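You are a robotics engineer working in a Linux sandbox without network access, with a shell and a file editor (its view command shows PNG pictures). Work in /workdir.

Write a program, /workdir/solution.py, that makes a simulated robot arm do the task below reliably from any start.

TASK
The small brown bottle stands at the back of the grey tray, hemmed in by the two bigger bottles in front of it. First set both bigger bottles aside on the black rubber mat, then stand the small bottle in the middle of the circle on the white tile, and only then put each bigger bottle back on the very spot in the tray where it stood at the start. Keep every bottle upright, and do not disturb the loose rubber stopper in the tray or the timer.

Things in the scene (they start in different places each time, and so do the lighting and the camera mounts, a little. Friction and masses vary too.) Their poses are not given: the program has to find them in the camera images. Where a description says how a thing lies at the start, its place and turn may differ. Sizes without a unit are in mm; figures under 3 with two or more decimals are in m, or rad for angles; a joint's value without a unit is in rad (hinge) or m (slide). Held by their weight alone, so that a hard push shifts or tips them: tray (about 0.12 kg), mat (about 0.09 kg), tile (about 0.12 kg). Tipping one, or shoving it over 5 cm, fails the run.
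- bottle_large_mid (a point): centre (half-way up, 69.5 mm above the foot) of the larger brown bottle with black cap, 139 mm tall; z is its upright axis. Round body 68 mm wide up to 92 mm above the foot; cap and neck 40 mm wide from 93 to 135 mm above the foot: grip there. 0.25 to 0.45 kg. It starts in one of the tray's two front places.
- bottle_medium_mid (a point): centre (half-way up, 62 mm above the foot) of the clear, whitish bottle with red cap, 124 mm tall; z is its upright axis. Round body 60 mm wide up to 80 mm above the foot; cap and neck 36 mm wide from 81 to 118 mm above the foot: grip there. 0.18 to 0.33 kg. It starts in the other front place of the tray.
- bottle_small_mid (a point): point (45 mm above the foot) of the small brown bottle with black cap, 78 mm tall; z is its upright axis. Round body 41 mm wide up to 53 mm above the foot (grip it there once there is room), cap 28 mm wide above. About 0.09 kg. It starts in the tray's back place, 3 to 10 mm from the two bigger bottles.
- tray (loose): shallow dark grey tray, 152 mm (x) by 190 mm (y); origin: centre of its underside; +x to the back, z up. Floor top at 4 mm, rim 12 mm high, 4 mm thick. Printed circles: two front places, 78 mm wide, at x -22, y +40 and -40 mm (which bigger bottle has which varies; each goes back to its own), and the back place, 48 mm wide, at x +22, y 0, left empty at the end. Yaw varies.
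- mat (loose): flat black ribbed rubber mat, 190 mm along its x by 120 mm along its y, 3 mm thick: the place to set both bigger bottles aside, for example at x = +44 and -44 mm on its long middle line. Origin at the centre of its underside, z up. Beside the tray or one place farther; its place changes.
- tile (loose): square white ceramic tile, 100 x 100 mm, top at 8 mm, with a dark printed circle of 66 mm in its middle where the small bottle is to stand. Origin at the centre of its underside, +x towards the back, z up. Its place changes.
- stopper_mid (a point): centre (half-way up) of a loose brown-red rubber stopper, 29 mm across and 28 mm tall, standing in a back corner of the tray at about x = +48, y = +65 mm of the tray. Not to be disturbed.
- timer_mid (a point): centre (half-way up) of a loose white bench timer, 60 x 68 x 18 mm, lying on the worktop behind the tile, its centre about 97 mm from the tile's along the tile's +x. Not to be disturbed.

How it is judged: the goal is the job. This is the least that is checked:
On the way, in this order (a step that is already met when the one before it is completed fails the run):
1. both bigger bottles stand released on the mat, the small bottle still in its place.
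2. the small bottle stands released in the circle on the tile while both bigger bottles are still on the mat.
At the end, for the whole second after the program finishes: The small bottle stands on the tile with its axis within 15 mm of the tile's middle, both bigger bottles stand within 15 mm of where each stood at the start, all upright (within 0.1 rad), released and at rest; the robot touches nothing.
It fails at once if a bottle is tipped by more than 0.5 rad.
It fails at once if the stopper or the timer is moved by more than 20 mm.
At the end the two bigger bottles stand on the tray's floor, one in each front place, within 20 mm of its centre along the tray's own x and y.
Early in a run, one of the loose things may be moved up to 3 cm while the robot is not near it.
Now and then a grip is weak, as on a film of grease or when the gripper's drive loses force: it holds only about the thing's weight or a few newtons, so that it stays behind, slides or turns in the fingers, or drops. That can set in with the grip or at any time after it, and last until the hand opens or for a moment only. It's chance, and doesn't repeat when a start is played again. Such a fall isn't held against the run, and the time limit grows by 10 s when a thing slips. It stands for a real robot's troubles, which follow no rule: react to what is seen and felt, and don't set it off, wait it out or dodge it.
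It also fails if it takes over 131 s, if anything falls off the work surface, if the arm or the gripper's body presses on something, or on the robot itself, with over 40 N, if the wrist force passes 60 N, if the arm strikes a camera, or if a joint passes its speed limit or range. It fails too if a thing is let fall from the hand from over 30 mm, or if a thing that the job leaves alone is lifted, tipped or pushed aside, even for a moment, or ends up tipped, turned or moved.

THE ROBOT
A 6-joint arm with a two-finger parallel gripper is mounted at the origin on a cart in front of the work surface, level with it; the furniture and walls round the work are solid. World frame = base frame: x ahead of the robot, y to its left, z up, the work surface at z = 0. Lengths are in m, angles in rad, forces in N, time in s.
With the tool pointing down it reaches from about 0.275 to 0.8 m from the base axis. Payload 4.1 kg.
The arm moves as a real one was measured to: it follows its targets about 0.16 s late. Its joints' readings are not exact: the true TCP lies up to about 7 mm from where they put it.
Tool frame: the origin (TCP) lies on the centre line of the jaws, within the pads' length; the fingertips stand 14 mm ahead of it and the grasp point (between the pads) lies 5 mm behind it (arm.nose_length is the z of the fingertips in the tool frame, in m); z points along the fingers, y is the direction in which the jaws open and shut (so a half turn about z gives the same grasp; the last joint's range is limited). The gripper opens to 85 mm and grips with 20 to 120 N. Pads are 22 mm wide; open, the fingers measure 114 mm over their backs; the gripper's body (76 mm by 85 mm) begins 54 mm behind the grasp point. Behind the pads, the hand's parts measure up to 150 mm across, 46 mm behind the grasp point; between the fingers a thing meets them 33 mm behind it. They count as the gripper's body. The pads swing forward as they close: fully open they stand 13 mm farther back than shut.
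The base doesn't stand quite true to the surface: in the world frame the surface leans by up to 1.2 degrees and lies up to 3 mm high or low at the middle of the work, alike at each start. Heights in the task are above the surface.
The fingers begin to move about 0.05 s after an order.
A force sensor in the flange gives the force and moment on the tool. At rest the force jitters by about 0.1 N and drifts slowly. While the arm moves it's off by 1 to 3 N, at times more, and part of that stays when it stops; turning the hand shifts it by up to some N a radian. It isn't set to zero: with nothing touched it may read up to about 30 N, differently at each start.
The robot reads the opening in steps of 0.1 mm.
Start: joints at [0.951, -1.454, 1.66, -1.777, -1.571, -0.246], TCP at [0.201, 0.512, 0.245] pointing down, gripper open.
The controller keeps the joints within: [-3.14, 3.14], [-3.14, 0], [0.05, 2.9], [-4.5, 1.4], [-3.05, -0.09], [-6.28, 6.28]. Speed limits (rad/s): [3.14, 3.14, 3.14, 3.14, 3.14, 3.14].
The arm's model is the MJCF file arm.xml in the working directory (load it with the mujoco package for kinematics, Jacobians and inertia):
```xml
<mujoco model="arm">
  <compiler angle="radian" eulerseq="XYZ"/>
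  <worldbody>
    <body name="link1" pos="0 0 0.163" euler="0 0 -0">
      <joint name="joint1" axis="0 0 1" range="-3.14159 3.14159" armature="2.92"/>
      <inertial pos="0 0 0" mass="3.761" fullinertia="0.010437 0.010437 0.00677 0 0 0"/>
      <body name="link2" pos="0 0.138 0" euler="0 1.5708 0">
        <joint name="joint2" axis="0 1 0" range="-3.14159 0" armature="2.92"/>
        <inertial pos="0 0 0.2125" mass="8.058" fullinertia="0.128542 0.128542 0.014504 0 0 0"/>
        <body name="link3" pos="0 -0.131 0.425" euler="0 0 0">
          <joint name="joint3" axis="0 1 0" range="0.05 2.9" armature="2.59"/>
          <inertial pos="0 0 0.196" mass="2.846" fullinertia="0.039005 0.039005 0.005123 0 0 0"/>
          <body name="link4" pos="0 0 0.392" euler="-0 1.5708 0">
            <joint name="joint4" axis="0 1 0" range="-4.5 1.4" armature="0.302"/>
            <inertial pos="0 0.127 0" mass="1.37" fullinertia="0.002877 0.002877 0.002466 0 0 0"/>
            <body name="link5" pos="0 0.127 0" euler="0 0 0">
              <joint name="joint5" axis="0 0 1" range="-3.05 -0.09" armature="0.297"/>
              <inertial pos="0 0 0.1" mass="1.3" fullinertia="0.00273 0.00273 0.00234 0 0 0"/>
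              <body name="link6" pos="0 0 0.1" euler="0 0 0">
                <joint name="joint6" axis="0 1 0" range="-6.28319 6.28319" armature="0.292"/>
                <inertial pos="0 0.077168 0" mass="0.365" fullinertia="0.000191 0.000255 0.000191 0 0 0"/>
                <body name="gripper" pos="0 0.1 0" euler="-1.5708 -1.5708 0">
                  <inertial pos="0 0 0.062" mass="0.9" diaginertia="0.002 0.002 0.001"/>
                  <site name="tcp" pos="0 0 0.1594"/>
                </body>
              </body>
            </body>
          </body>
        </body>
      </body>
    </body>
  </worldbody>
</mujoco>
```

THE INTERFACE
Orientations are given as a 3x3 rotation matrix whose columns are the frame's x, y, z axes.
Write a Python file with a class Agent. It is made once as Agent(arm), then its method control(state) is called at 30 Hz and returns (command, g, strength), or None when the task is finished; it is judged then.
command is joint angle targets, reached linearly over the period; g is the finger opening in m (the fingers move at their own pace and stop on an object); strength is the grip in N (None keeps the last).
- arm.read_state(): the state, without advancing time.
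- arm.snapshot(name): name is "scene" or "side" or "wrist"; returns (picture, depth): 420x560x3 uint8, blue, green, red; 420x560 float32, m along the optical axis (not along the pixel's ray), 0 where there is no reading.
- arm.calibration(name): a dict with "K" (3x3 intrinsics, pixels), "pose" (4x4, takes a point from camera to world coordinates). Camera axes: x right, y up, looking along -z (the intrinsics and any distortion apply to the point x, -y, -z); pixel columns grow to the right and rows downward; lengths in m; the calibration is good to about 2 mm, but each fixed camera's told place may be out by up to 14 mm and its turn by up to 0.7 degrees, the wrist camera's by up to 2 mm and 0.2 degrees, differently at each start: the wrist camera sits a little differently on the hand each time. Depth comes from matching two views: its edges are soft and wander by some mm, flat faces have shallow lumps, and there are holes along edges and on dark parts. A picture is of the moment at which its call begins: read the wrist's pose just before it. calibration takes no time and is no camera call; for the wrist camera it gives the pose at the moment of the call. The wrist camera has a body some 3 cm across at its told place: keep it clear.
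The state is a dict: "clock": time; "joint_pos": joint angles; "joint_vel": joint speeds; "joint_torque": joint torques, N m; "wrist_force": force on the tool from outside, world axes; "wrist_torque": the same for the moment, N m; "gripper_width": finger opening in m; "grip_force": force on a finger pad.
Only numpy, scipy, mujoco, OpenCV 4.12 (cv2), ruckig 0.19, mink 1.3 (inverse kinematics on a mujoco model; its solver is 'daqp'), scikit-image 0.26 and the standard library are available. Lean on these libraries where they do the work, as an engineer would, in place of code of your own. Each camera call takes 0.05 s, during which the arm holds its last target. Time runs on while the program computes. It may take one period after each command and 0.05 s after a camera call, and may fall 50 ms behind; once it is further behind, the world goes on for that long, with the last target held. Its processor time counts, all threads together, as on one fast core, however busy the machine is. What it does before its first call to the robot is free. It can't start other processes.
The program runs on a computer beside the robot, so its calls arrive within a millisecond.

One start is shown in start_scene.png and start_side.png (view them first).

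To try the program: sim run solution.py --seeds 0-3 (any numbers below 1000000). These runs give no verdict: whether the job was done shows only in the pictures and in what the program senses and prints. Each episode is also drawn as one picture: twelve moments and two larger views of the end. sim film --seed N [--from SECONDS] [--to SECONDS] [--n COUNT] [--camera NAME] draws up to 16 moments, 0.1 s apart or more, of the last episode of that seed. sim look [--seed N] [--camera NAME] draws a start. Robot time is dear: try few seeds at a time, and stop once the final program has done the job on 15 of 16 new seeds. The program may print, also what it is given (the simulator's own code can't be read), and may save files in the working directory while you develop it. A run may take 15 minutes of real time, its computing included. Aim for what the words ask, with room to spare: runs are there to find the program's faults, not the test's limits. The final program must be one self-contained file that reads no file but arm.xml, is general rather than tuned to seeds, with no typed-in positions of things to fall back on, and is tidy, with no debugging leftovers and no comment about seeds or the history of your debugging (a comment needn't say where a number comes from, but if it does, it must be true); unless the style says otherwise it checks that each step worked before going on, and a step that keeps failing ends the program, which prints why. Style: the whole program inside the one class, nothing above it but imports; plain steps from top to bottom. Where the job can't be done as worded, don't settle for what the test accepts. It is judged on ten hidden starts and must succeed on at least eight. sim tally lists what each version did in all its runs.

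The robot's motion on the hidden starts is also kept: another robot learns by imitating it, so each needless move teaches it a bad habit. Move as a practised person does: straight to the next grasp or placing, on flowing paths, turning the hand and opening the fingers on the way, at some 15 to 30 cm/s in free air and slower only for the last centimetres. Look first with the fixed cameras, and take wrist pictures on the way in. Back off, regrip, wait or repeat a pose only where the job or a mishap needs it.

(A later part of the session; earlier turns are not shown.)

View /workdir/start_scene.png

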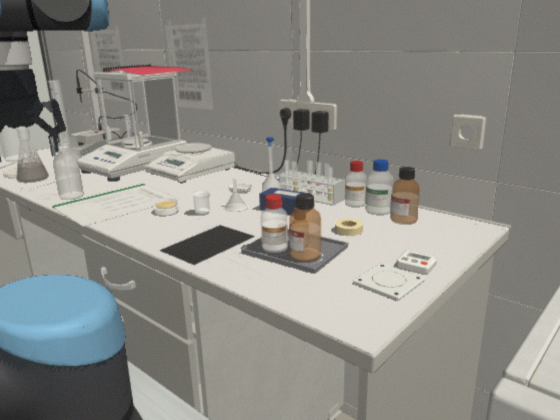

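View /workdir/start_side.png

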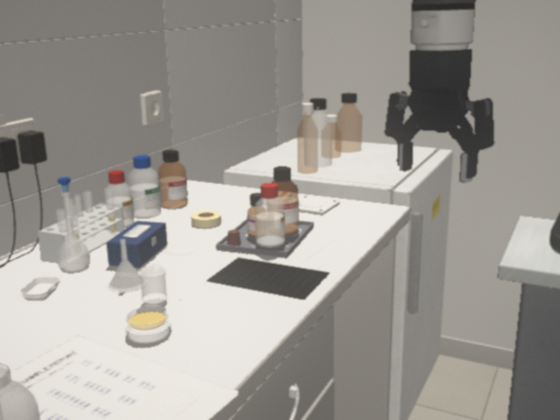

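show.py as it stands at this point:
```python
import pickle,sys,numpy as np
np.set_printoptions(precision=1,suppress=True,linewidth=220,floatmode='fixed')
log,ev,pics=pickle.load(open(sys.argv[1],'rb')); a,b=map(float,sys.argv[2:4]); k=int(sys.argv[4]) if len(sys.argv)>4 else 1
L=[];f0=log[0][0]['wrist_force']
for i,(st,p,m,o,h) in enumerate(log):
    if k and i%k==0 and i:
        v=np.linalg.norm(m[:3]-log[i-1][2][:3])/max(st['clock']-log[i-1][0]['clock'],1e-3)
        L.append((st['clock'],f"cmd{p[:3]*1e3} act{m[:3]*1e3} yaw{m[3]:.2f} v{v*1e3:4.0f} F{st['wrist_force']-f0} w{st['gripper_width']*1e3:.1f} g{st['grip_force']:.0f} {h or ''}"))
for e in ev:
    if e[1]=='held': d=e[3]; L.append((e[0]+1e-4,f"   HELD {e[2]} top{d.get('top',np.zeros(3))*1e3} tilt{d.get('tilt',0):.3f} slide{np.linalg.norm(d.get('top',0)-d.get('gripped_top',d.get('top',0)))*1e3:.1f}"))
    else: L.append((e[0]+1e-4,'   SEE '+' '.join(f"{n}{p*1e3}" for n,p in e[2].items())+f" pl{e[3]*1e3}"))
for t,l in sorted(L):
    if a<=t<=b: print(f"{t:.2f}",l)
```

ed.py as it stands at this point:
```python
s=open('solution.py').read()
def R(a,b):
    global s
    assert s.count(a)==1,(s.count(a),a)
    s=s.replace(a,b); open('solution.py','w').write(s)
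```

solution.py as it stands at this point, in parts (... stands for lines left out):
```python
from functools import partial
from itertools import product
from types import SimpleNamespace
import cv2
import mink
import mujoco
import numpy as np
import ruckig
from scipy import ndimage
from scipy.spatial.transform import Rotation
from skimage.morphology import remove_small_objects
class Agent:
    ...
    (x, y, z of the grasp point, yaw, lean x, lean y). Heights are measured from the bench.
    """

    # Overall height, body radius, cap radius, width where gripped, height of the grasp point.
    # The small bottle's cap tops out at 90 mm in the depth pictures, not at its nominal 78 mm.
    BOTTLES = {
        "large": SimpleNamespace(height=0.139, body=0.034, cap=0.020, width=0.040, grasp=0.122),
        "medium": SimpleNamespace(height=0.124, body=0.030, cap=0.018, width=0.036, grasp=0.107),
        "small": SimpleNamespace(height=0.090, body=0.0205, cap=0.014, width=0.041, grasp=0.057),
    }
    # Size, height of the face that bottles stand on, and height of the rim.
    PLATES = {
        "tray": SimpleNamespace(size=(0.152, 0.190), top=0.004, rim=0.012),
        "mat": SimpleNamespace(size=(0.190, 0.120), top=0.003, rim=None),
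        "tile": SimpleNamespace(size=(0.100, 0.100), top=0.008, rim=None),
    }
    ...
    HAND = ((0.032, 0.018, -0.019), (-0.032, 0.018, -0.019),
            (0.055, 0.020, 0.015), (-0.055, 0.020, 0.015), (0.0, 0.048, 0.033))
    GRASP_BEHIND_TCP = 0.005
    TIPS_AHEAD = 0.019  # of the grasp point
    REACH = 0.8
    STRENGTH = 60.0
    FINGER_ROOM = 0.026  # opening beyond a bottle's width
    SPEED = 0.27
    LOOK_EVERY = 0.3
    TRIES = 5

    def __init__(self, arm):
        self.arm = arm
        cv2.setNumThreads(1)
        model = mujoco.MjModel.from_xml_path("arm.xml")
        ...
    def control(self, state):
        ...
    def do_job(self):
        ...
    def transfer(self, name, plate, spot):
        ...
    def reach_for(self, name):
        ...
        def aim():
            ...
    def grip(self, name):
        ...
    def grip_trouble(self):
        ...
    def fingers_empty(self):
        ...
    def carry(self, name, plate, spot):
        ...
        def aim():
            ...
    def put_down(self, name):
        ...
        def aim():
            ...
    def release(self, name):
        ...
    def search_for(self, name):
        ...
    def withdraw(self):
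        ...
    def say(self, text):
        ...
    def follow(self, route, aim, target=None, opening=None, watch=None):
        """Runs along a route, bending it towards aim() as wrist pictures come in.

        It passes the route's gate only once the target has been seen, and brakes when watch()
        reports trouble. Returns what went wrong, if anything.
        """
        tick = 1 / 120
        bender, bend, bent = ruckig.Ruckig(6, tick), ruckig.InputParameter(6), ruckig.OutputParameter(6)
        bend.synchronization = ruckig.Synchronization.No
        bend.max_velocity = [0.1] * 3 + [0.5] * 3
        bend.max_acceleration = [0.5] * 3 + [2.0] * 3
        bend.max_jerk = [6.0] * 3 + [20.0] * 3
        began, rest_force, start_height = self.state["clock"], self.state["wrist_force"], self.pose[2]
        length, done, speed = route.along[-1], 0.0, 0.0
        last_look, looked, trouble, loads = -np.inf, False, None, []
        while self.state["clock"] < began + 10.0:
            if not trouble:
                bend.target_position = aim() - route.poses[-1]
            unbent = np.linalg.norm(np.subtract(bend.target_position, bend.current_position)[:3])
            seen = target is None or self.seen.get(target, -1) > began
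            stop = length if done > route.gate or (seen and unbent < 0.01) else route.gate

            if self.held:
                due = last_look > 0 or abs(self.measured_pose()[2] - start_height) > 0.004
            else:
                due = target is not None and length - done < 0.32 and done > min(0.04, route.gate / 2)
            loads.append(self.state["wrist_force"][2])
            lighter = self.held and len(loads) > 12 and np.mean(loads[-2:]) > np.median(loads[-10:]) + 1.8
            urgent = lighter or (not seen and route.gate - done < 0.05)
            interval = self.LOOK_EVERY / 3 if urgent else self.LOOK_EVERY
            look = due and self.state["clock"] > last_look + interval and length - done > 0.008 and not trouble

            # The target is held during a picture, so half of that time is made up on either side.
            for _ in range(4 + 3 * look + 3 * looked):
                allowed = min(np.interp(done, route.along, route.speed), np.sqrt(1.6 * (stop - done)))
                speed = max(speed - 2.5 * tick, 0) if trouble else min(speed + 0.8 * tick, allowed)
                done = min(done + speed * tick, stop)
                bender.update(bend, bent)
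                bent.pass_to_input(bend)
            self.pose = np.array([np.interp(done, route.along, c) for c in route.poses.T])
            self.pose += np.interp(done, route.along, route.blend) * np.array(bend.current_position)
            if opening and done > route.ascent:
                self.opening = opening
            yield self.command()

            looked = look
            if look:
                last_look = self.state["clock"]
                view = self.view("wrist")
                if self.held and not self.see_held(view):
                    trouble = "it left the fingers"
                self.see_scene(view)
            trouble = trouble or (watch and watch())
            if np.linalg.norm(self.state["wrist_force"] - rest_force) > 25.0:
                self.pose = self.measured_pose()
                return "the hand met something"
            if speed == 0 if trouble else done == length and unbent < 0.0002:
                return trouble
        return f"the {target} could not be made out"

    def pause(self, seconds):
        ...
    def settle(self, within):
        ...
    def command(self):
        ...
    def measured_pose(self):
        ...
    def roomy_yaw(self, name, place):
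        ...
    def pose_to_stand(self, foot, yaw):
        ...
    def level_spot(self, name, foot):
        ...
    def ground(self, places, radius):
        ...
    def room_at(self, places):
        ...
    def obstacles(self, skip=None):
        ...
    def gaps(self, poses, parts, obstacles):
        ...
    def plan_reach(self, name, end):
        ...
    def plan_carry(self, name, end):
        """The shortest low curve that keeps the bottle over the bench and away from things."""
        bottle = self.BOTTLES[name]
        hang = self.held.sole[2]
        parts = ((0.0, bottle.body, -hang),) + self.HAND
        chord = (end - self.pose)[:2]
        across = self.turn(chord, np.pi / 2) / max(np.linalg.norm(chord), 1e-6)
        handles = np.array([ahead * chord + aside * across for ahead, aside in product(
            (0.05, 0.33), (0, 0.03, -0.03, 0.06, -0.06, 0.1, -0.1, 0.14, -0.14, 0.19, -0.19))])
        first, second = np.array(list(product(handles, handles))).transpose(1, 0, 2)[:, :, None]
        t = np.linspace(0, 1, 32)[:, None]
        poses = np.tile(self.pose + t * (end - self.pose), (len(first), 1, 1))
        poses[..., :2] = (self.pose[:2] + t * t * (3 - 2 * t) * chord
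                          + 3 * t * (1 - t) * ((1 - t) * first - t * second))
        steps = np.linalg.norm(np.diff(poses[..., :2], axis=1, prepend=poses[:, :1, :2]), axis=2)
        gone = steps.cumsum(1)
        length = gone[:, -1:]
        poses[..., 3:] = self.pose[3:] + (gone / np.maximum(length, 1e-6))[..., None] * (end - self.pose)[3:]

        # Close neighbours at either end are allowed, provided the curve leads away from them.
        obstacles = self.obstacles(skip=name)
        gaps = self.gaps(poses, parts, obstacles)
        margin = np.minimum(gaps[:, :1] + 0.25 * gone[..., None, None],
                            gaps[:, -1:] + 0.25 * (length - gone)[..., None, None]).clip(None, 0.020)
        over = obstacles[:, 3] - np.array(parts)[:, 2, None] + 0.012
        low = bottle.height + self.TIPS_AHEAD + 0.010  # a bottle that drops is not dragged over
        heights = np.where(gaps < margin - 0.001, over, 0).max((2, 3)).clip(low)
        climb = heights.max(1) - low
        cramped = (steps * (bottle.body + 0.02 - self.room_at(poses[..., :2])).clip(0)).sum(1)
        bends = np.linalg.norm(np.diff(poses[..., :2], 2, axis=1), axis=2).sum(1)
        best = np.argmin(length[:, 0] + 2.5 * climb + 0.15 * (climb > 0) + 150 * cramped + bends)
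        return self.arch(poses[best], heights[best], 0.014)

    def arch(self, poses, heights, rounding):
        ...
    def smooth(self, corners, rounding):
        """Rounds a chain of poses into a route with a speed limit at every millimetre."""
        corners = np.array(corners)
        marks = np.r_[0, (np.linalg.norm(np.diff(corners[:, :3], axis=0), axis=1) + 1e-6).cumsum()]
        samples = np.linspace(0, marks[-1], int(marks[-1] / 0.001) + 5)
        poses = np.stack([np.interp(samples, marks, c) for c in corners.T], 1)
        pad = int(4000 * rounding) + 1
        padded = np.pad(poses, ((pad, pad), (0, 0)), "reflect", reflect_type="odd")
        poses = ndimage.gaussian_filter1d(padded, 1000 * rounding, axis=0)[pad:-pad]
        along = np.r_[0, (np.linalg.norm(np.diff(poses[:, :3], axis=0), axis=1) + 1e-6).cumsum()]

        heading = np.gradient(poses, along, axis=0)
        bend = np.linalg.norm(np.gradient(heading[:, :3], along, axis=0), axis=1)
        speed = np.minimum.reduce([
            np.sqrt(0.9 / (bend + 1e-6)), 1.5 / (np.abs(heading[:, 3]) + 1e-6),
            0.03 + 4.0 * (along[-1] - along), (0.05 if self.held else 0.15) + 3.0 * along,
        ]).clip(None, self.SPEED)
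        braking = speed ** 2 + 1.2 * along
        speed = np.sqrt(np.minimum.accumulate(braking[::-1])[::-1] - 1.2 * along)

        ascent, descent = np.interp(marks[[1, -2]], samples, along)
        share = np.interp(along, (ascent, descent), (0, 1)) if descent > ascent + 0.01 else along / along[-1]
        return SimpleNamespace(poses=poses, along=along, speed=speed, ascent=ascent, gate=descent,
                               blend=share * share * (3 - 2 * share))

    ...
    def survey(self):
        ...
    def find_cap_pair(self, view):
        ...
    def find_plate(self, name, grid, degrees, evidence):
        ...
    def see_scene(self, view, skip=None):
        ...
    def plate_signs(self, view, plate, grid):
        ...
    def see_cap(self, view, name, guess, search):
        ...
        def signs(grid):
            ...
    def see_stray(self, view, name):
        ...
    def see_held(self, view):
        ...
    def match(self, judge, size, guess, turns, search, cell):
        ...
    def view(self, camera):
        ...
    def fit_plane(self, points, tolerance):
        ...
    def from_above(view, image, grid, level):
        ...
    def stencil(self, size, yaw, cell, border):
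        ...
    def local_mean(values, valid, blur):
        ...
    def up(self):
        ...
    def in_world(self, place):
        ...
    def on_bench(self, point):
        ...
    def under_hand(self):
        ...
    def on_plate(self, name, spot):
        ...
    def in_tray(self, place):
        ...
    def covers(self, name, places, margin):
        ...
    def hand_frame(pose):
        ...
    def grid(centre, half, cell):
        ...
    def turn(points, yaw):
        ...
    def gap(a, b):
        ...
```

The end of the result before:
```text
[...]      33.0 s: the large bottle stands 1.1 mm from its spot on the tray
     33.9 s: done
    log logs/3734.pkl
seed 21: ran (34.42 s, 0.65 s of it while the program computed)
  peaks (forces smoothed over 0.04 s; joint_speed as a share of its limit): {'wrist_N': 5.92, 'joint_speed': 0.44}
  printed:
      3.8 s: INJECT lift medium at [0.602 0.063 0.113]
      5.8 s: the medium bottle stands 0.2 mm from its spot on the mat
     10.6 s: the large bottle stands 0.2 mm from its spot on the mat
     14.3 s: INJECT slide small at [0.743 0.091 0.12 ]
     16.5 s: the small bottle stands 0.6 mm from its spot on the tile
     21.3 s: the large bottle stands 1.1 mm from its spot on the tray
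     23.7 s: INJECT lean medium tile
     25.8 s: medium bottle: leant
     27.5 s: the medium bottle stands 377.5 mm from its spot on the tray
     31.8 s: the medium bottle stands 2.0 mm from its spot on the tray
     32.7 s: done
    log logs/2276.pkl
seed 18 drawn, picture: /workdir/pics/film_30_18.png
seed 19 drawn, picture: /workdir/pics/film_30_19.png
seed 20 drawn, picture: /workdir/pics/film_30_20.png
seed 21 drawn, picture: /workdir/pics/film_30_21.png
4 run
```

```bash
cd /workdir; sim film --seed 18 --from 10.8 --to 11.52 --n 8 --camera wrist; sim film --seed 19 --from 33.5 --to 34.6 --n 12 --camera wrist; python show.py logs/1486.pkl 33.3 34.4 1 | cut -c1-150;python show.py logs/1486.pkl 14.6 16.4 2 | cut -c1-150
```

View /workdir/pics/part_4_18.png

View /workdir/pics/part_5_19.png

```text
picture: /workdir/pics/part_4_18.png
picture: /workdir/pics/part_5_19.png
33.34 cmd[607.4 208.9 153.2] act[616.0 161.7 152.9] yaw0.69 v 281 F[ 0.8  1.6 -4.7] w34.7 g60 medium
33.38 cmd[605.1 217.6 153.2] act[614.9 169.8 152.8] yaw0.70 v 245 F[ 1.5 -1.1 -3.7] w34.7 g60 medium
33.41 cmd[602.5 226.2 153.1] act[613.6 178.1 152.8] yaw0.71 v 252 F[ 2.1 -0.2 -4.1] w34.7 g60 medium
33.44 cmd[599.8 234.7 153.1] act[612.0 186.8 152.8] yaw0.73 v 266 F[ 2.1 -0.2 -4.1] w35.5 g26 medium
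33.48 cmd[596.8 243.2 153.1] act[610.1 195.7 152.8] yaw0.74 v 271 F[ 1.8 -0.9 -3.3] w35.8 g12 medium
33.51 cmd[593.6 251.6 153.1] act[608.1 204.5 152.8] yaw0.76 v 272 F[ 2.1  0.4 -3.2] w35.9 g9 medium
33.54 cmd[590.2 259.9 153.1] act[605.8 213.2 152.8] yaw0.78 v 271 F[ 2.3  0.5 -3.8] w36.0 g7 medium
33.58 cmd[583.8 274.3 153.1] act[603.3 221.9 152.8] yaw0.79 v 271 F[ 0.8  0.4 -4.1] w36.0 g6 medium
33.61 cmd[576.7 288.5 153.1] act[600.7 230.5 152.8] yaw0.81 v 271 F[ 1.3 -0.2 -2.9] w36.0 g5 medium
33.61    HELD True top[ -0.2   0.0 -17.1] tilt-0.005 slide0.2
33.61    SEE tray[519.1 431.7  39.1] mat[569.6  47.5  -4.7] tile[ 525.2  208.2 -183.0] pl[-2.4 -3.1  2.5]
33.69 cmd[572.1 296.6 153.2] act[592.7 252.6 152.8] yaw0.85 v 282 F[-0.3  0.7 -3.4] w36.1 g3 medium
33.73 cmd[567.2 304.5 153.2] act[589.6 260.2 152.8] yaw0.86 v 246 F[ 1.5 -1.0 -3.8] w36.1 g2 medium
33.76 cmd[562.2 312.2 153.1] act[586.2 268.0 152.8] yaw0.87 v 253 F[ 1.0 -0.0 -4.0] w36.1 g2 medium
33.79 cmd[557.3 319.8 153.1] act[582.3 276.1 152.8] yaw0.89 v 270 F[ 1.0  0.3 -4.2] w36.2 g1 medium
33.83 cmd[552.3 327.3 153.1] act[578.2 284.3 152.8] yaw0.90 v 276 F[ 1.2  1.3 -2.9] w36.2 g1 medium
33.86 cmd[547.1 334.7 153.1] act[573.8 292.4 152.9] yaw0.92 v 278 F[ 2.4  1.3 -1.9] w36.2 g1 medium
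33.89 cmd[537.7 347.3 153.1] act[569.2 300.4 153.0] yaw0.93 v 276 F[ 1.2  0.7 -1.2] w36.2 g0 medium
33.92 cmd[530.9 355.9 153.0] act[564.5 308.3 153.0] yaw0.95 v 276 F[1.7 0.1 0.2] w36.2 g0 medium
33.93    HELD False top[ -0.2   0.0 -17.1] tilt-0.005 slide0.2
33.93    SEE tray[518.7 431.2  40.6] pl[-2.0 -2.6  2.4]
34.01 cmd[529.4 357.7 153.0] act[551.5 328.2 153.1] yaw0.99 v 285 F[-1.6  0.3 -1.3] w36.2 g0 medium
34.04 cmd[529.3 357.8 153.0] act[546.9 334.8 153.1] yaw1.00 v 240 F[ 1.2  0.3 -1.2] w36.2 g0 medium
34.08 cmd[529.3 357.8 153.0] act[542.5 340.7 153.1] yaw1.02 v 221 F[-0.5  1.2 -0.7] w36.2 g0 medium
34.11 cmd[529.3 357.8 153.0] act[538.7 345.8 153.1] yaw1.03 v 192 F[-0.9  1.4 -1.2] w36.2 g0 medium
34.14 cmd[529.3 357.8 153.0] act[535.7 349.7 153.1] yaw1.03 v 148 F[-0.1  1.3 -0.6] w36.2 g0 medium
34.17 cmd[529.3 357.8 153.0] act[533.6 352.5 153.1] yaw1.04 v 105 F[-1.0  1.7 -0.9] w36.2 g0 medium
34.21 cmd[529.3 357.8 153.0] act[532.1 354.4 153.1] yaw1.04 v  72 F[ 0.1  1.5 -1.0] w36.2 g0 medium
34.24 cmd[529.3 357.8 153.0] act[531.1 355.6 153.1] yaw1.05 v  47 F[ 0.7  1.3 -0.9] w36.2 g0 
34.24    HELD False top[ -0.2   0.0 -17.1] tilt-0.005 slide0.2
34.33 cmd[529.3 357.8 153.0] act[529.9 357.1 153.1] yaw1.05 v  23 F[-0.2  0.4 -0.3] w36.2 g0 
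34.36 cmd[529.3 357.8 153.0] act[529.7 357.4 153.1] yaw1.05 v  10 F[ 0.3  0.6 -0.4] w37.5 g0 
34.39 cmd[529.3 357.8 153.0] act[529.6 357.5 153.0] yaw1.05 v   7 F[ 0.2  0.2 -0.3] w42.0 g0 
14.61 cmd[540.1 435.2  61.2] act[540.1 435.1  61.6] yaw0.49 v   6 F[ 0.8 -0.2 -0.8] w51.5 g0 
14.68 cmd[540.1 435.2  61.2] act[540.1 435.2  61.4] yaw0.49 v   2 F[ 2.2 -3.2 -0.3] w41.4 g0 
14.74 cmd[540.1 435.2  61.8] act[540.4 435.3  61.8] yaw0.49 v   1 F[-0.1 -0.3  3.1] w38.7 g60 small
14.74    HELD True top[ -0.1   0.0 -32.5] tilt0.003 slide0.0
14.86 cmd[540.1 435.2  65.2] act[540.4 435.3  61.8] yaw0.49 v   1 F[ 0.0 -0.2  2.9] w38.7 g60 small
14.93 cmd[540.1 435.2  69.7] act[540.2 435.2  62.1] yaw0.49 v   8 F[-0.2 -0.4 -2.3] w38.7 g60 small
14.99 cmd[540.1 435.2  75.2] act[540.0 435.1  63.8] yaw0.49 v  33 F[ 0.7  0.2 -2.0] w40.5 g11 small
15.06 cmd[540.1 435.2  82.7] act[540.0 435.1  67.2] yaw0.49 v  56 F[ 1.3  0.3 -2.3] w39.3 g32 small
15.06    HELD True top[ -0.7   0.0 -29.0] tilt0.007 slide3.6
15.06    SEE tray[517.1 434.9  41.0] pl[-2.0 -4.3  3.6]
15.18 cmd[540.1 435.2  82.7] act[540.2 435.2  75.9] yaw0.49 v  73 F[ 0.1  0.8 -1.8] w38.3 g60 small
15.24 cmd[540.2 435.2  82.2] act[540.2 435.2  79.5] yaw0.49 v  47 F[ 0.7  0.3 -0.4] w38.3 g60 small
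15.24    HELD True top[ -0.6   0.0 -28.8] tilt0.007 slide3.8
15.36 cmd[540.2 435.2  78.8] act[540.2 435.2  82.0] yaw0.49 v  11 F[ 1.1 -0.3 -0.9] w38.3 g60 small
15.43 cmd[540.3 435.2  74.4] act[540.2 435.2  81.8] yaw0.49 v   8 F[ 1.0  0.0 -0.7] w38.3 g60 small
15.49 cmd[540.3 435.2  70.6] act[540.3 435.3  80.0] yaw0.49 v  34 F[ 1.5  0.3 -0.9] w38.3 g60 small
15.56 cmd[540.3 435.2  67.7] act[540.3 435.2  76.8] yaw0.49 v  51 F[ 0.4  0.5 -1.2] w38.3 g60 small
15.62 cmd[540.3 435.2  65.9] act[540.2 435.2  73.2] yaw0.49 v  53 F[ 1.2  0.1 -1.5] w38.3 g60 small
15.69 cmd[540.3 435.2  65.9] act[540.2 435.2  70.1] yaw0.49 v  46 F[ 0.6  0.0 -1.0] w38.3 g60 small
15.76 cmd[540.3 435.2  65.9] act[540.2 435.2  67.7] yaw0.49 v  30 F[ 1.0 -0.0 -1.9] w38.3 g60 small
15.82 cmd[540.3 435.2  65.9] act[540.2 435.2  66.6] yaw0.49 v  14 F[ 0.7  0.0 -1.8] w38.3 g60 
15.89 cmd[540.3 435.2  65.9] act[540.2 435.2  66.1] yaw0.49 v   6 F[ 0.6  0.4 -1.4] w39.7 g21 
15.96 cmd[540.3 435.2  65.9] act[540.2 435.2  66.0] yaw0.49 v   1 F[ 0.9  0.1 -1.0] w49.0 g0 
16.02 cmd[540.3 435.2  65.9] act[540.3 435.2  65.9] yaw0.49 v   1 F[ 0.6  0.2 -1.2] w58.9 g0 
16.09 cmd[540.3 435.2  65.9] act[540.3 435.2  65.9] yaw0.49 v   0 F[ 0.6  0.5 -1.1] w66.7 g0 
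16.16 cmd[540.3 435.2  65.9] act[540.3 435.2  65.9] yaw0.49 v   0 F[ 0.5  0.4 -0.9] w67.0 g0 
16.23 cmd[540.3 435.2  65.9] act[540.3 435.2  65.9] yaw0.49 v   0 F[ 0.5  0.3 -0.8] w67.0 g0 
16.29 cmd[540.3 435.2  65.9] act[540.3 435.2  65.9] yaw0.49 v   0 F[ 0.5  0.5 -0.9] w67.0 g0
```

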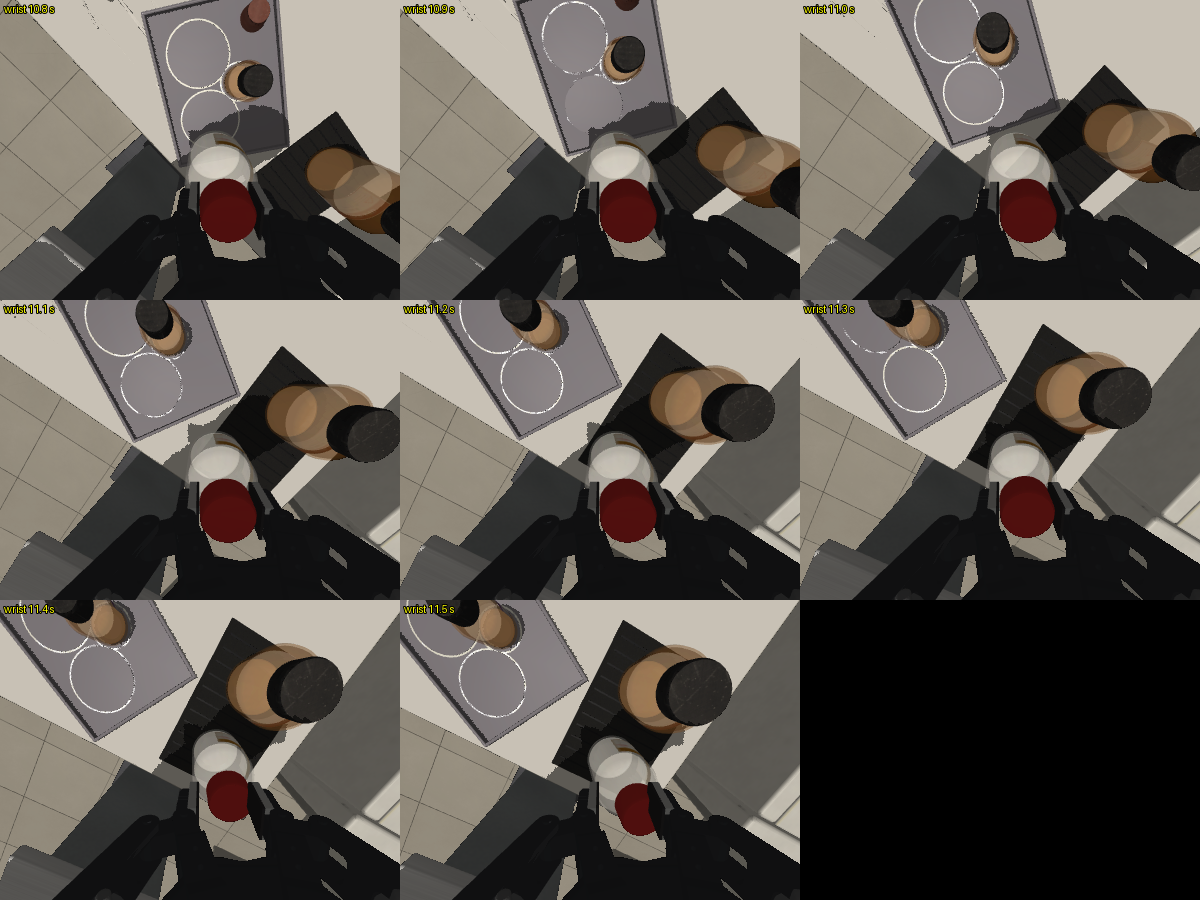

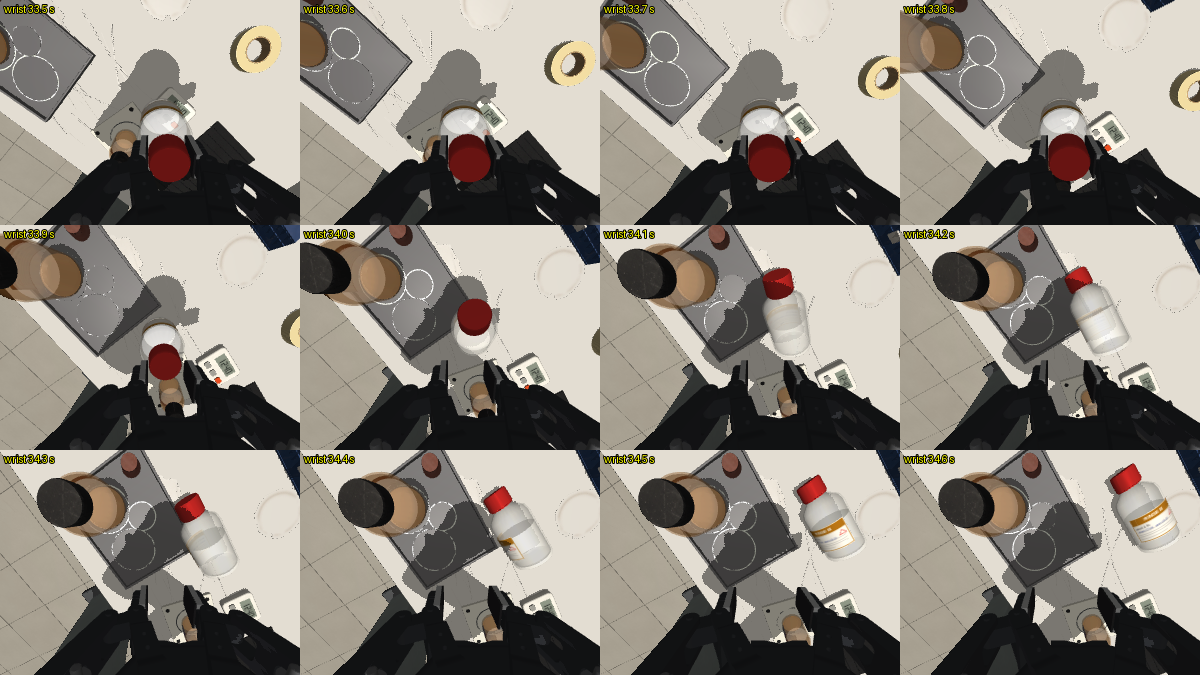

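```bash
cd /workdir; python - <<'E'
from ed import R
R("grasp=0.107","grasp=0.110")
R("self.TIPS_AHEAD + 0.010  #","self.TIPS_AHEAD + 0.012  #")
R("    SPEED = 0.27\n","    FREE_SPEED = 0.27\n    CARRY_SPEED = 0.20\n")
R(".clip(None, self.SPEED)",".clip(None, self.CARRY_SPEED if self.held else self.FREE_SPEED)")
R("            if opening and done > route.ascent:","            self.pose[2] = max(self.pose[2], lowest)\n            if opening and done > route.ascent:")
R("length, done, speed = route.along[-1], 0.0, 0.0","length, done, speed, lowest = route.along[-1], 0.0, 0.0, -np.inf")
R('''            if np.linalg.norm(self.state["wrist_force"] - rest_force) > 25.0:
                self.pose = self.measured_pose()
''','''            if trouble and lowest < 0:
                lowest = self.measured_pose()[2]  # go no lower: the bottle may be under the tips
            if np.linalg.norm(self.state["wrist_force"] - rest_force) > 22.0:
                self.pose = self.measured_pose() + (0, 0, 0.008, 0, 0, 0)
''')
R("if speed == 0 if trouble else done == length and unbent < 0.0002:","if (trouble and speed == 0) or (done == length and unbent < 0.0002):")
E
rm logs/*; cat solution.py dbg_tail.py inj_tail.py > inj.py; sim run inj.py --seeds 18-19; sed -n 1,400p solution.py
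```

```text
seed 18: stopped at 33.72 s: the force at the wrist passed 60 N (33.72 s, 0.16 s of it while the program computed)
  peaks (forces smoothed over 0.04 s; joint_speed as a share of its limit): {'wrist_N': 64.75, 'joint_speed': 0.37}
  printed:
      3.3 s: INJECT lift large at [0.477 0.126 0.128]
      3.7 s: large bottle: it slid in the fingers
      4.3 s: the large bottle stands 179.6 mm from its spot on the mat
      7.4 s: the large bottle stands 0.5 mm from its spot on the mat
     11.0 s: INJECT slide medium at [0.458 0.117 0.158]
     12.5 s: the medium bottle stands 0.4 mm from its spot on the mat
     16.7 s: small bottle: it slid in the fingers
     18.3 s: the small bottle stands 2.5 mm from its spot on the tile
     21.4 s: INJECT lean medium tile
     24.4 s: medium bottle: leant
     26.1 s: the medium bottle stands 158.8 mm from its spot on the tray
     29.6 s: the medium bottle stands 1.1 mm from its spot on the tray
     33.1 s: INJECT slide large at [0.518 0.045 0.172]
     33.7 s: large bottle: the hand met something
seed 19: ran (37.81 s, 0.86 s of it while the program computed)
  peaks (forces smoothed over 0.04 s; joint_speed as a share of its limit): {'wrist_N': 6.43, 'joint_speed': 0.36}
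  printed:
      2.6 s: INJECT lift medium at [0.496 0.392 0.115]
      5.8 s: the medium bottle stands 0.9 mm from its spot on the mat
     12.5 s: the large bottle stands 0.9 mm from its spot on the mat
     17.1 s: INJECT slide small at [0.531 0.3   0.122]
     18.3 s: the small bottle stands 1.6 mm from its spot on the tile
     24.2 s: the large bottle stands 0.5 mm from its spot on the tray
     27.4 s: INJECT lean medium tile
     29.7 s: medium bottle: leant
     31.5 s: the medium bottle stands 174.4 mm from its spot on the tray
     35.0 s: the medium bottle stands 1.4 mm from its spot on the tray
     35.9 s: done
    log logs/1486.pkl
seed 18 drawn, picture: /workdir/pics/film_32_18.png
seed 19 drawn, picture: /workdir/pics/film_32_19.png
2 run
from functools import partial
from itertools import product
from types import SimpleNamespace

import cv2
import mink
import mujoco
import numpy as np
import ruckig
from scipy import ndimage
from scipy.spatial.transform import Rotation
from skimage.morphology import remove_small_objects


class Agent:
    """Clears two bottles off a tray, moves the small one to the tile and puts the two back.

    The job is a generator that yields one command per period. A hand pose is the vector
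    (x, y, z of the grasp point, yaw, lean x, lean y). Heights are measured from the bench.
    """

    # Overall height, body radius, cap radius, width where gripped, height of the grasp point.
    # The small bottle's cap tops out at 90 mm in the depth pictures, not at its nominal 78 mm.
    BOTTLES = {
        "large": SimpleNamespace(height=0.139, body=0.034, cap=0.020, width=0.040, grasp=0.122),
        "medium": SimpleNamespace(height=0.124, body=0.030, cap=0.018, width=0.036, grasp=0.110),
        "small": SimpleNamespace(height=0.090, body=0.0205, cap=0.014, width=0.041, grasp=0.057),
    }
    # Size, height of the face that bottles stand on, and height of the rim.
    PLATES = {
        "tray": SimpleNamespace(size=(0.152, 0.190), top=0.004, rim=0.012),
        "mat": SimpleNamespace(size=(0.190, 0.120), top=0.003, rim=None),
        "tile": SimpleNamespace(size=(0.100, 0.100), top=0.008, rim=None),
    }
    # The hand as upright cylinders: offset along the jaws, radius, underside above grasp point.
    HAND = ((0.032, 0.018, -0.019), (-0.032, 0.018, -0.019),
            (0.055, 0.020, 0.015), (-0.055, 0.020, 0.015), (0.0, 0.048, 0.033))
    GRASP_BEHIND_TCP = 0.005
    TIPS_AHEAD = 0.019  # of the grasp point
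    REACH = 0.8
    STRENGTH = 60.0
    FINGER_ROOM = 0.026  # opening beyond a bottle's width
    FREE_SPEED = 0.27
    CARRY_SPEED = 0.20
    LOOK_EVERY = 0.3
    TRIES = 5

    def __init__(self, arm):
        self.arm = arm
        cv2.setNumThreads(1)
        model = mujoco.MjModel.from_xml_path("arm.xml")
        self.solver = mink.Configuration(model)
        self.gauge = mink.Configuration(model)
        self.task = mink.FrameTask("tcp", "site", position_cost=1.0, orientation_cost=1.0)
        self.limits = [mink.ConfigurationLimit(model)]
        self.random = np.random.default_rng(0)
        self.pixels = np.mgrid[:420, :560].astype(np.float32)

        self.state = arm.read_state()
        self.solver.update(self.state["joint_pos"])
        self.pose = self.measured_pose()
        self.opening = self.state["gripper_width"]
        self.plane = np.zeros(3)  # the bench: z = plane . (x, y, 1)
        self.plates = {}  # name: (x, y, yaw)
        self.feet = {}  # name: (x, y, height) of a bottle's foot
        self.seen = {}  # name: when the wrist camera last pinned it down
        self.homes = {}  # name: where a bottle first stood, in the tray's frame
        self.leaning = {}  # name: the axis of a bottle that came to rest on an edge
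        self.held = None
        self.job = self.do_job()

    def control(self, state):
        self.state = state
        try:
            return next(self.job, None)
        except RuntimeError as reason:
            self.say(f"giving up: {reason}")
            return None

    # ---------------------------------------------------------------- the job

    def do_job(self):
        self.survey()
        mat = self.plates["mat"][:2]
        near, far = sorted(("large", "medium"), key=lambda n: self.gap(self.feet[n], mat))
        slots = sorted(((0.044, 0.0), (-0.044, 0.0)),
                       key=lambda s: self.gap(self.on_plate("mat", s), self.feet[far]))

        yield from self.transfer(near, "mat", slots[1])
        yield from self.transfer(far, "mat", slots[0])
        yield from self.transfer("small", "tile", (0.0, 0.0))
        yield from self.transfer(far, "tray", self.homes[far])
        yield from self.transfer(near, "tray", self.homes[near])
        yield from self.withdraw()
        self.say("done")

    def transfer(self, name, plate, spot):
        """Stands a bottle on a spot of a plate, taking it up again after a mishap."""
        for _ in range(self.TRIES):
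            yield from self.reach_for(name)
            self.homes.setdefault(name, self.in_tray(self.feet[name]))
            trouble = yield from self.grip(name)
            if not trouble:
                trouble = yield from self.carry(name, plate, spot)
            if trouble:
                self.say(f"{name} bottle: {trouble}")
                yield from self.put_down(name)
            yield from self.release(name)
            if trouble:
                yield from self.pause(0.3)  # until it has stopped rocking
            if not self.see_cap(self.view("wrist"), name, self.under_hand(), 0.03):
                yield from self.search_for(name)
            miss = self.gap(self.feet[name], self.on_plate(plate, spot))
            self.say(f"the {name} bottle stands {miss * 1000:.1f} mm from its spot on the {plate}")
            if miss < 0.007 and name not in self.leaning:
                return
        raise RuntimeError(f"the {name} bottle could not be stood on the {plate}")

    def reach_for(self, name):
        bottle = self.BOTTLES[name]
        yaw = self.roomy_yaw(name, self.feet[name])

        def aim():
            axis = self.leaning.get(name, self.up())
            return np.r_[self.in_world(self.feet[name]) + bottle.grasp * axis, yaw, axis[:2]]

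        if np.linalg.norm((aim() - self.pose)[:3]) < 0.002:
            return
        target = name if self.gap(self.pose, aim()) > 0.008 and name not in self.leaning else None
        trouble = yield from self.follow(self.plan_reach(name, aim()), aim, target,
                                         bottle.width + self.FINGER_ROOM)
        if trouble:
            raise RuntimeError(f"reaching for the {name} bottle: {trouble}")

    def grip(self, name):
        bottle = self.BOTTLES[name]
        yield from self.settle(0.004)
        self.opening = 0.0
        for _ in range(30):
            before = self.state["gripper_width"]
            yield self.command()
            width = self.state["gripper_width"]
            if width < bottle.width + 0.005 and before - width < 0.0003:
                break
        if abs(width - bottle.width) > 0.005:
            return f"the fingers stopped at {width * 1000:.0f} mm"
        self.leaning.pop(name, None)
        self.held = SimpleNamespace(name=name, width=width)
        if not self.see_held(self.view("wrist")):
            self.held = None
            return "its cap is not between the fingers"
        self.held.gripped_top, self.held.gripped_tilt = self.held.top, self.held.tilt
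        return self.grip_trouble()

    def grip_trouble(self):
        held = self.held
        if abs(self.state["gripper_width"] - held.width) > 0.002:
            return "it shifted in the fingers"
        if self.state["grip_force"] < 0.3 * self.STRENGTH:
            return "the grip lost its force"
        if np.linalg.norm(held.top - held.gripped_top) > 0.002:
            return "it slid in the fingers"
        if abs(held.tilt - held.gripped_tilt) > 0.06:
            return "it turned in the fingers"
        return None

    def fingers_empty(self):
        return self.state["gripper_width"] < 2 * self.BOTTLES[self.held.name].cap - 0.006

    def carry(self, name, plate, spot):
        yaw = self.roomy_yaw(name, self.on_plate(plate, spot))

        def aim():
            return self.pose_to_stand(np.r_[self.on_plate(plate, spot), self.PLATES[plate].top], yaw)

        trouble = yield from self.follow(self.plan_carry(name, aim()), aim, plate, watch=self.grip_trouble)
        if not trouble:
            yield from self.settle(0.001)
        return trouble

    def put_down(self, name):
        """Lowers a badly held bottle on to the nearest level spot, unless it is down already."""
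        yield from self.settle(0.004)
        if not (self.held and self.see_held(self.view("wrist"))):
            return
        foot = self.feet[name]
        if foot[2] < self.ground(foot[None, :2], self.BOTTLES[name].body).max() + 0.002:
            return
        spot, yaw = self.level_spot(name, foot), self.pose[3]

        def aim():
            return self.pose_to_stand(spot, yaw)

        above = aim()
        above[2] = max(above[2], self.pose[2])
        yield from self.follow(self.smooth([self.pose, above, aim()], 0.004), aim, watch=self.fingers_empty)
        yield from self.settle(0.001)

    def release(self, name):
        self.held = None
        self.opening = self.BOTTLES[name].width + self.FINGER_ROOM
        for _ in range(30):
            yield self.command()
            if self.state["gripper_width"] > self.opening - 0.012:
                return

    def search_for(self, name):
        """Takes the camera above where a lost bottle was last seen, and higher if need be."""
        middle = (self.feet[name][:2] + self.pose[:2]) / 2
        for height in (0.08, 0.16):
            place = np.r_[middle - self.turn((0.05, 0), self.pose[3]), self.BOTTLES["large"].height + height]
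            end = np.r_[self.in_world(place), self.pose[3], self.up()[:2]]
            above = np.r_[self.pose[:2], end[2], self.pose[3:]]
            yield from self.follow(self.smooth([self.pose, above, end], 0.02), lambda: end)
            yield from self.settle(0.004)
            view = self.view("wrist")
            self.see_scene(view, skip=name)
            if self.see_stray(view, name):
                return
        raise RuntimeError(f"the {name} bottle is not standing anywhere near the hand")

    def withdraw(self):
        end = self.pose + np.r_[0.07 * self.up(), 0, 0, 0]
        yield from self.follow(self.smooth([self.pose, end], 0.01), lambda: end)
        yield from self.settle(0.003)

    def say(self, text):
        print(f"{self.state['clock']:5.1f} s: {text}")

    # ---------------------------------------------------------------- moving

    def follow(self, route, aim, target=None, opening=None, watch=None):
        """Runs along a route, bending it towards aim() as wrist pictures come in.

        It passes the route's gate only once the target has been seen, and brakes when watch()
        reports trouble. Returns what went wrong, if anything.
        """
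        tick = 1 / 120
        bender, bend, bent = ruckig.Ruckig(6, tick), ruckig.InputParameter(6), ruckig.OutputParameter(6)
        bend.synchronization = ruckig.Synchronization.No
        bend.max_velocity = [0.1] * 3 + [0.5] * 3
        bend.max_acceleration = [0.5] * 3 + [2.0] * 3
        bend.max_jerk = [6.0] * 3 + [20.0] * 3
        began, rest_force, start_height = self.state["clock"], self.state["wrist_force"], self.pose[2]
        length, done, speed, lowest = route.along[-1], 0.0, 0.0, -np.inf
        last_look, looked, trouble, loads = -np.inf, False, None, []
        while self.state["clock"] < began + 10.0:
            if not trouble:
                bend.target_position = aim() - route.poses[-1]
            unbent = np.linalg.norm(np.subtract(bend.target_position, bend.current_position)[:3])
            seen = target is None or self.seen.get(target, -1) > began
            stop = length if done > route.gate or (seen and unbent < 0.01) else route.gate

            if self.held:
                due = last_look > 0 or abs(self.measured_pose()[2] - start_height) > 0.004
            else:
                due = target is not None and length - done < 0.32 and done > min(0.04, route.gate / 2)
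            loads.append(self.state["wrist_force"][2])
            lighter = self.held and len(loads) > 12 and np.mean(loads[-2:]) > np.median(loads[-10:]) + 1.8
            urgent = lighter or (not seen and route.gate - done < 0.05)
            interval = self.LOOK_EVERY / 3 if urgent else self.LOOK_EVERY
            look = due and self.state["clock"] > last_look + interval and length - done > 0.008 and not trouble

            # The target is held during a picture, so half of that time is made up on either side.
            for _ in range(4 + 3 * look + 3 * looked):
                allowed = min(np.interp(done, route.along, route.speed), np.sqrt(1.6 * (stop - done)))
                speed = max(speed - 2.5 * tick, 0) if trouble else min(speed + 0.8 * tick, allowed)
                done = min(done + speed * tick, stop)
                bender.update(bend, bent)
                bent.pass_to_input(bend)
            self.pose = np.array([np.interp(done, route.along, c) for c in route.poses.T])
            self.pose += np.interp(done, route.along, route.blend) * np.array(bend.current_position)
            self.pose[2] = max(self.pose[2], lowest)
            if opening and done > route.ascent:
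                self.opening = opening
            yield self.command()

            looked = look
            if look:
                last_look = self.state["clock"]
                view = self.view("wrist")
                if self.held and not self.see_held(view):
                    trouble = "it left the fingers"
                self.see_scene(view)
            trouble = trouble or (watch and watch())
            if trouble and lowest < 0:
                lowest = self.measured_pose()[2]  # go no lower: the bottle may be under the tips
            if np.linalg.norm(self.state["wrist_force"] - rest_force) > 22.0:
                self.pose = self.measured_pose() + (0, 0, 0.008, 0, 0, 0)
                return "the hand met something"
            if (trouble and speed == 0) or (done == length and unbent < 0.0002):
                return trouble
        return f"the {target} could not be made out"

    def pause(self, seconds):
        for _ in range(round(30 * seconds)):
            yield self.command()

    def settle(self, within):
        for _ in range(15):
            if np.linalg.norm((self.measured_pose() - self.pose)[:3]) < within:
                return
            yield self.command()

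    def command(self):
        frame = self.hand_frame(self.pose)
        tcp = self.pose[:3] + self.GRASP_BEHIND_TCP * frame[:, 2]
        self.task.set_target(mink.SE3.from_rotation_and_translation(mink.SO3.from_matrix(frame), tcp))
        for _ in range(2):
            step = mink.solve_ik(self.solver, [self.task], 1.0, "daqp", 1e-8, limits=self.limits)
            self.solver.integrate_inplace(step, 1.0)
        return self.solver.q, self.opening, self.STRENGTH

    def measured_pose(self):
        self.gauge.update(self.state["joint_pos"])
        tcp = self.gauge.get_transform_frame_to_world("tcp", "site").as_matrix()
        point = tcp[:3, 3] - self.GRASP_BEHIND_TCP * tcp[:3, 2]
        return np.r_[point, np.arctan2(tcp[1, 0], tcp[0, 0]), -tcp[:2, 2]]

    # ---------------------------------------------------------------- planning

    def roomy_yaw(self, name, place):
        """The nearest yaw at which the jaws work across the line to the closest other bottle."""
        yaw = self.pose[3]
        other = min((f for n, f in self.feet.items() if n != name and n != "small"),
                    key=lambda foot: self.gap(foot, place))
        if self.gap(other, place) > 0.14:
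            return yaw
        row = np.arctan2(other[1] - place[1], other[0] - place[0])
        off = (yaw - row + np.pi / 2) % np.pi - np.pi / 2
        return yaw - off + np.clip(off, -0.5, 0.5)

    def pose_to_stand(self, foot, yaw):
        """The hand pose that stands the held bottle upright with its foot at (x, y, height)."""
        held = self.held
        level = self.hand_frame(np.r_[0, 0, 0, yaw, self.up()[:2]])
        frame = level @ Rotation.align_vectors([(0, 0, -1)], [held.axis])[0].as_matrix()
        return np.r_[self.in_world(foot) - frame @ held.sole, yaw, -frame[:2, 2]]

    def level_spot(self, name, foot):
        """The nearest place (x, y, height) where a bottle stands level and clear of everything."""
        radius = self.BOTTLES[name].body
        places = self.grid(foot[:2], (0.08, 0.08), 0.004).reshape(-1, 2)
        ground = self.ground(places, radius + 0.002)
        others = self.obstacles(skip=name)
        way = np.linspace(foot[:2], places, 6)
        gaps = (np.linalg.norm(way[:, :, None] - others[:, :2], axis=3) - others[:, 2] - radius).min(2)
        fit = (np.ptp(ground, axis=1) == 0) & (gaps.min(0) >= min(0.008, gaps[0, 0] - 0.001))
        fit &= self.room_at(places) > radius
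        best = np.argmin(np.linalg.norm(places - foot[:2], axis=1) + ~fit)
        return np.r_[places[best], ground[best].max()]

    def ground(self, places, radius):
        """The heights of whatever lies under points round the rim of a foot at each place."""
        angles = np.linspace(0, 2 * np.pi, 16, endpoint=False)
        rim = places[:, None] + radius * np.c_[np.cos(angles), np.sin(angles)]
        heights = np.zeros(rim.shape[:2])
        for name, plate in self.PLATES.items():
            heights[self.covers(name, rim, 0.0)] = plate.top
        on_floor = self.covers("tray", rim, -0.004).all(1, keepdims=True)
        heights[self.covers("tray", rim, 0.0) & ~on_floor] = self.PLATES["tray"].rim
        return heights

    def room_at(self, places):
        """How far places are from clutter and from the edge of the bench."""
        cells = (places - self.room.corner) / self.room.cell
        return ndimage.map_coordinates(self.room.map, np.moveaxis(cells, -1, 0), order=1)

    def obstacles(self, skip=None):
        """What stands among the plates, as rows of x, y, radius, height."""
        rows = [(*foot[:2], self.BOTTLES[n].body, foot[2] + self.BOTTLES[n].height)
                for n, foot in self.feet.items() if n != skip]
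        rows.append((*self.on_plate("tray", (0.048, 0.065)), 0.020, 0.032))  # stopper
        rows.append((*self.on_plate("tile", (0.097, 0.0)), 0.045, 0.018))  # timer
        return np.array(rows)

    def gaps(self, poses, parts, obstacles):
        """Level distance of each part of the hand from each obstacle: (..., part, obstacle)."""
        offset, radius = np.array(parts, np.float32).T[:2]
        poses, obstacles = poses.astype(np.float32), obstacles.astype(np.float32)
        x = poses[..., 0, None] + offset * np.sin(poses[..., 3, None])
        y = poses[..., 1, None] - offset * np.cos(poses[..., 3, None])
        apart = np.sqrt((x[..., None] - obstacles[:, 0]) ** 2 + (y[..., None] - obstacles[:, 1]) ** 2)
        return apart - radius[:, None] - obstacles[:, 2]

    def plan_reach(self, name, end):
        """Up off the last bottle, straight across above everything, and down round the next."""
        poses = np.linspace(self.pose, end, 40)
        obstacles = self.obstacles()
        over = obstacles[:, 3] - np.array(self.HAND)[:, 2, None] + 0.034
        heights = np.where(self.gaps(poses, self.HAND, obstacles) < 0.015, over, 0).max((1, 2))
        if self.gap(self.pose, end) < 0.008:
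            return self.smooth([self.pose, end], 0.005)
        route = self.arch(poses, heights, 0.022)
        bottle = self.BOTTLES[name]
        route.gate = max(route.gate, route.along[-1] - (bottle.height - bottle.grasp + self.TIPS_AHEAD + 0.012))
        return route

    def plan_carry(self, name, end):
        """The shortest low curve that keeps the bottle over the bench and away from things."""
```

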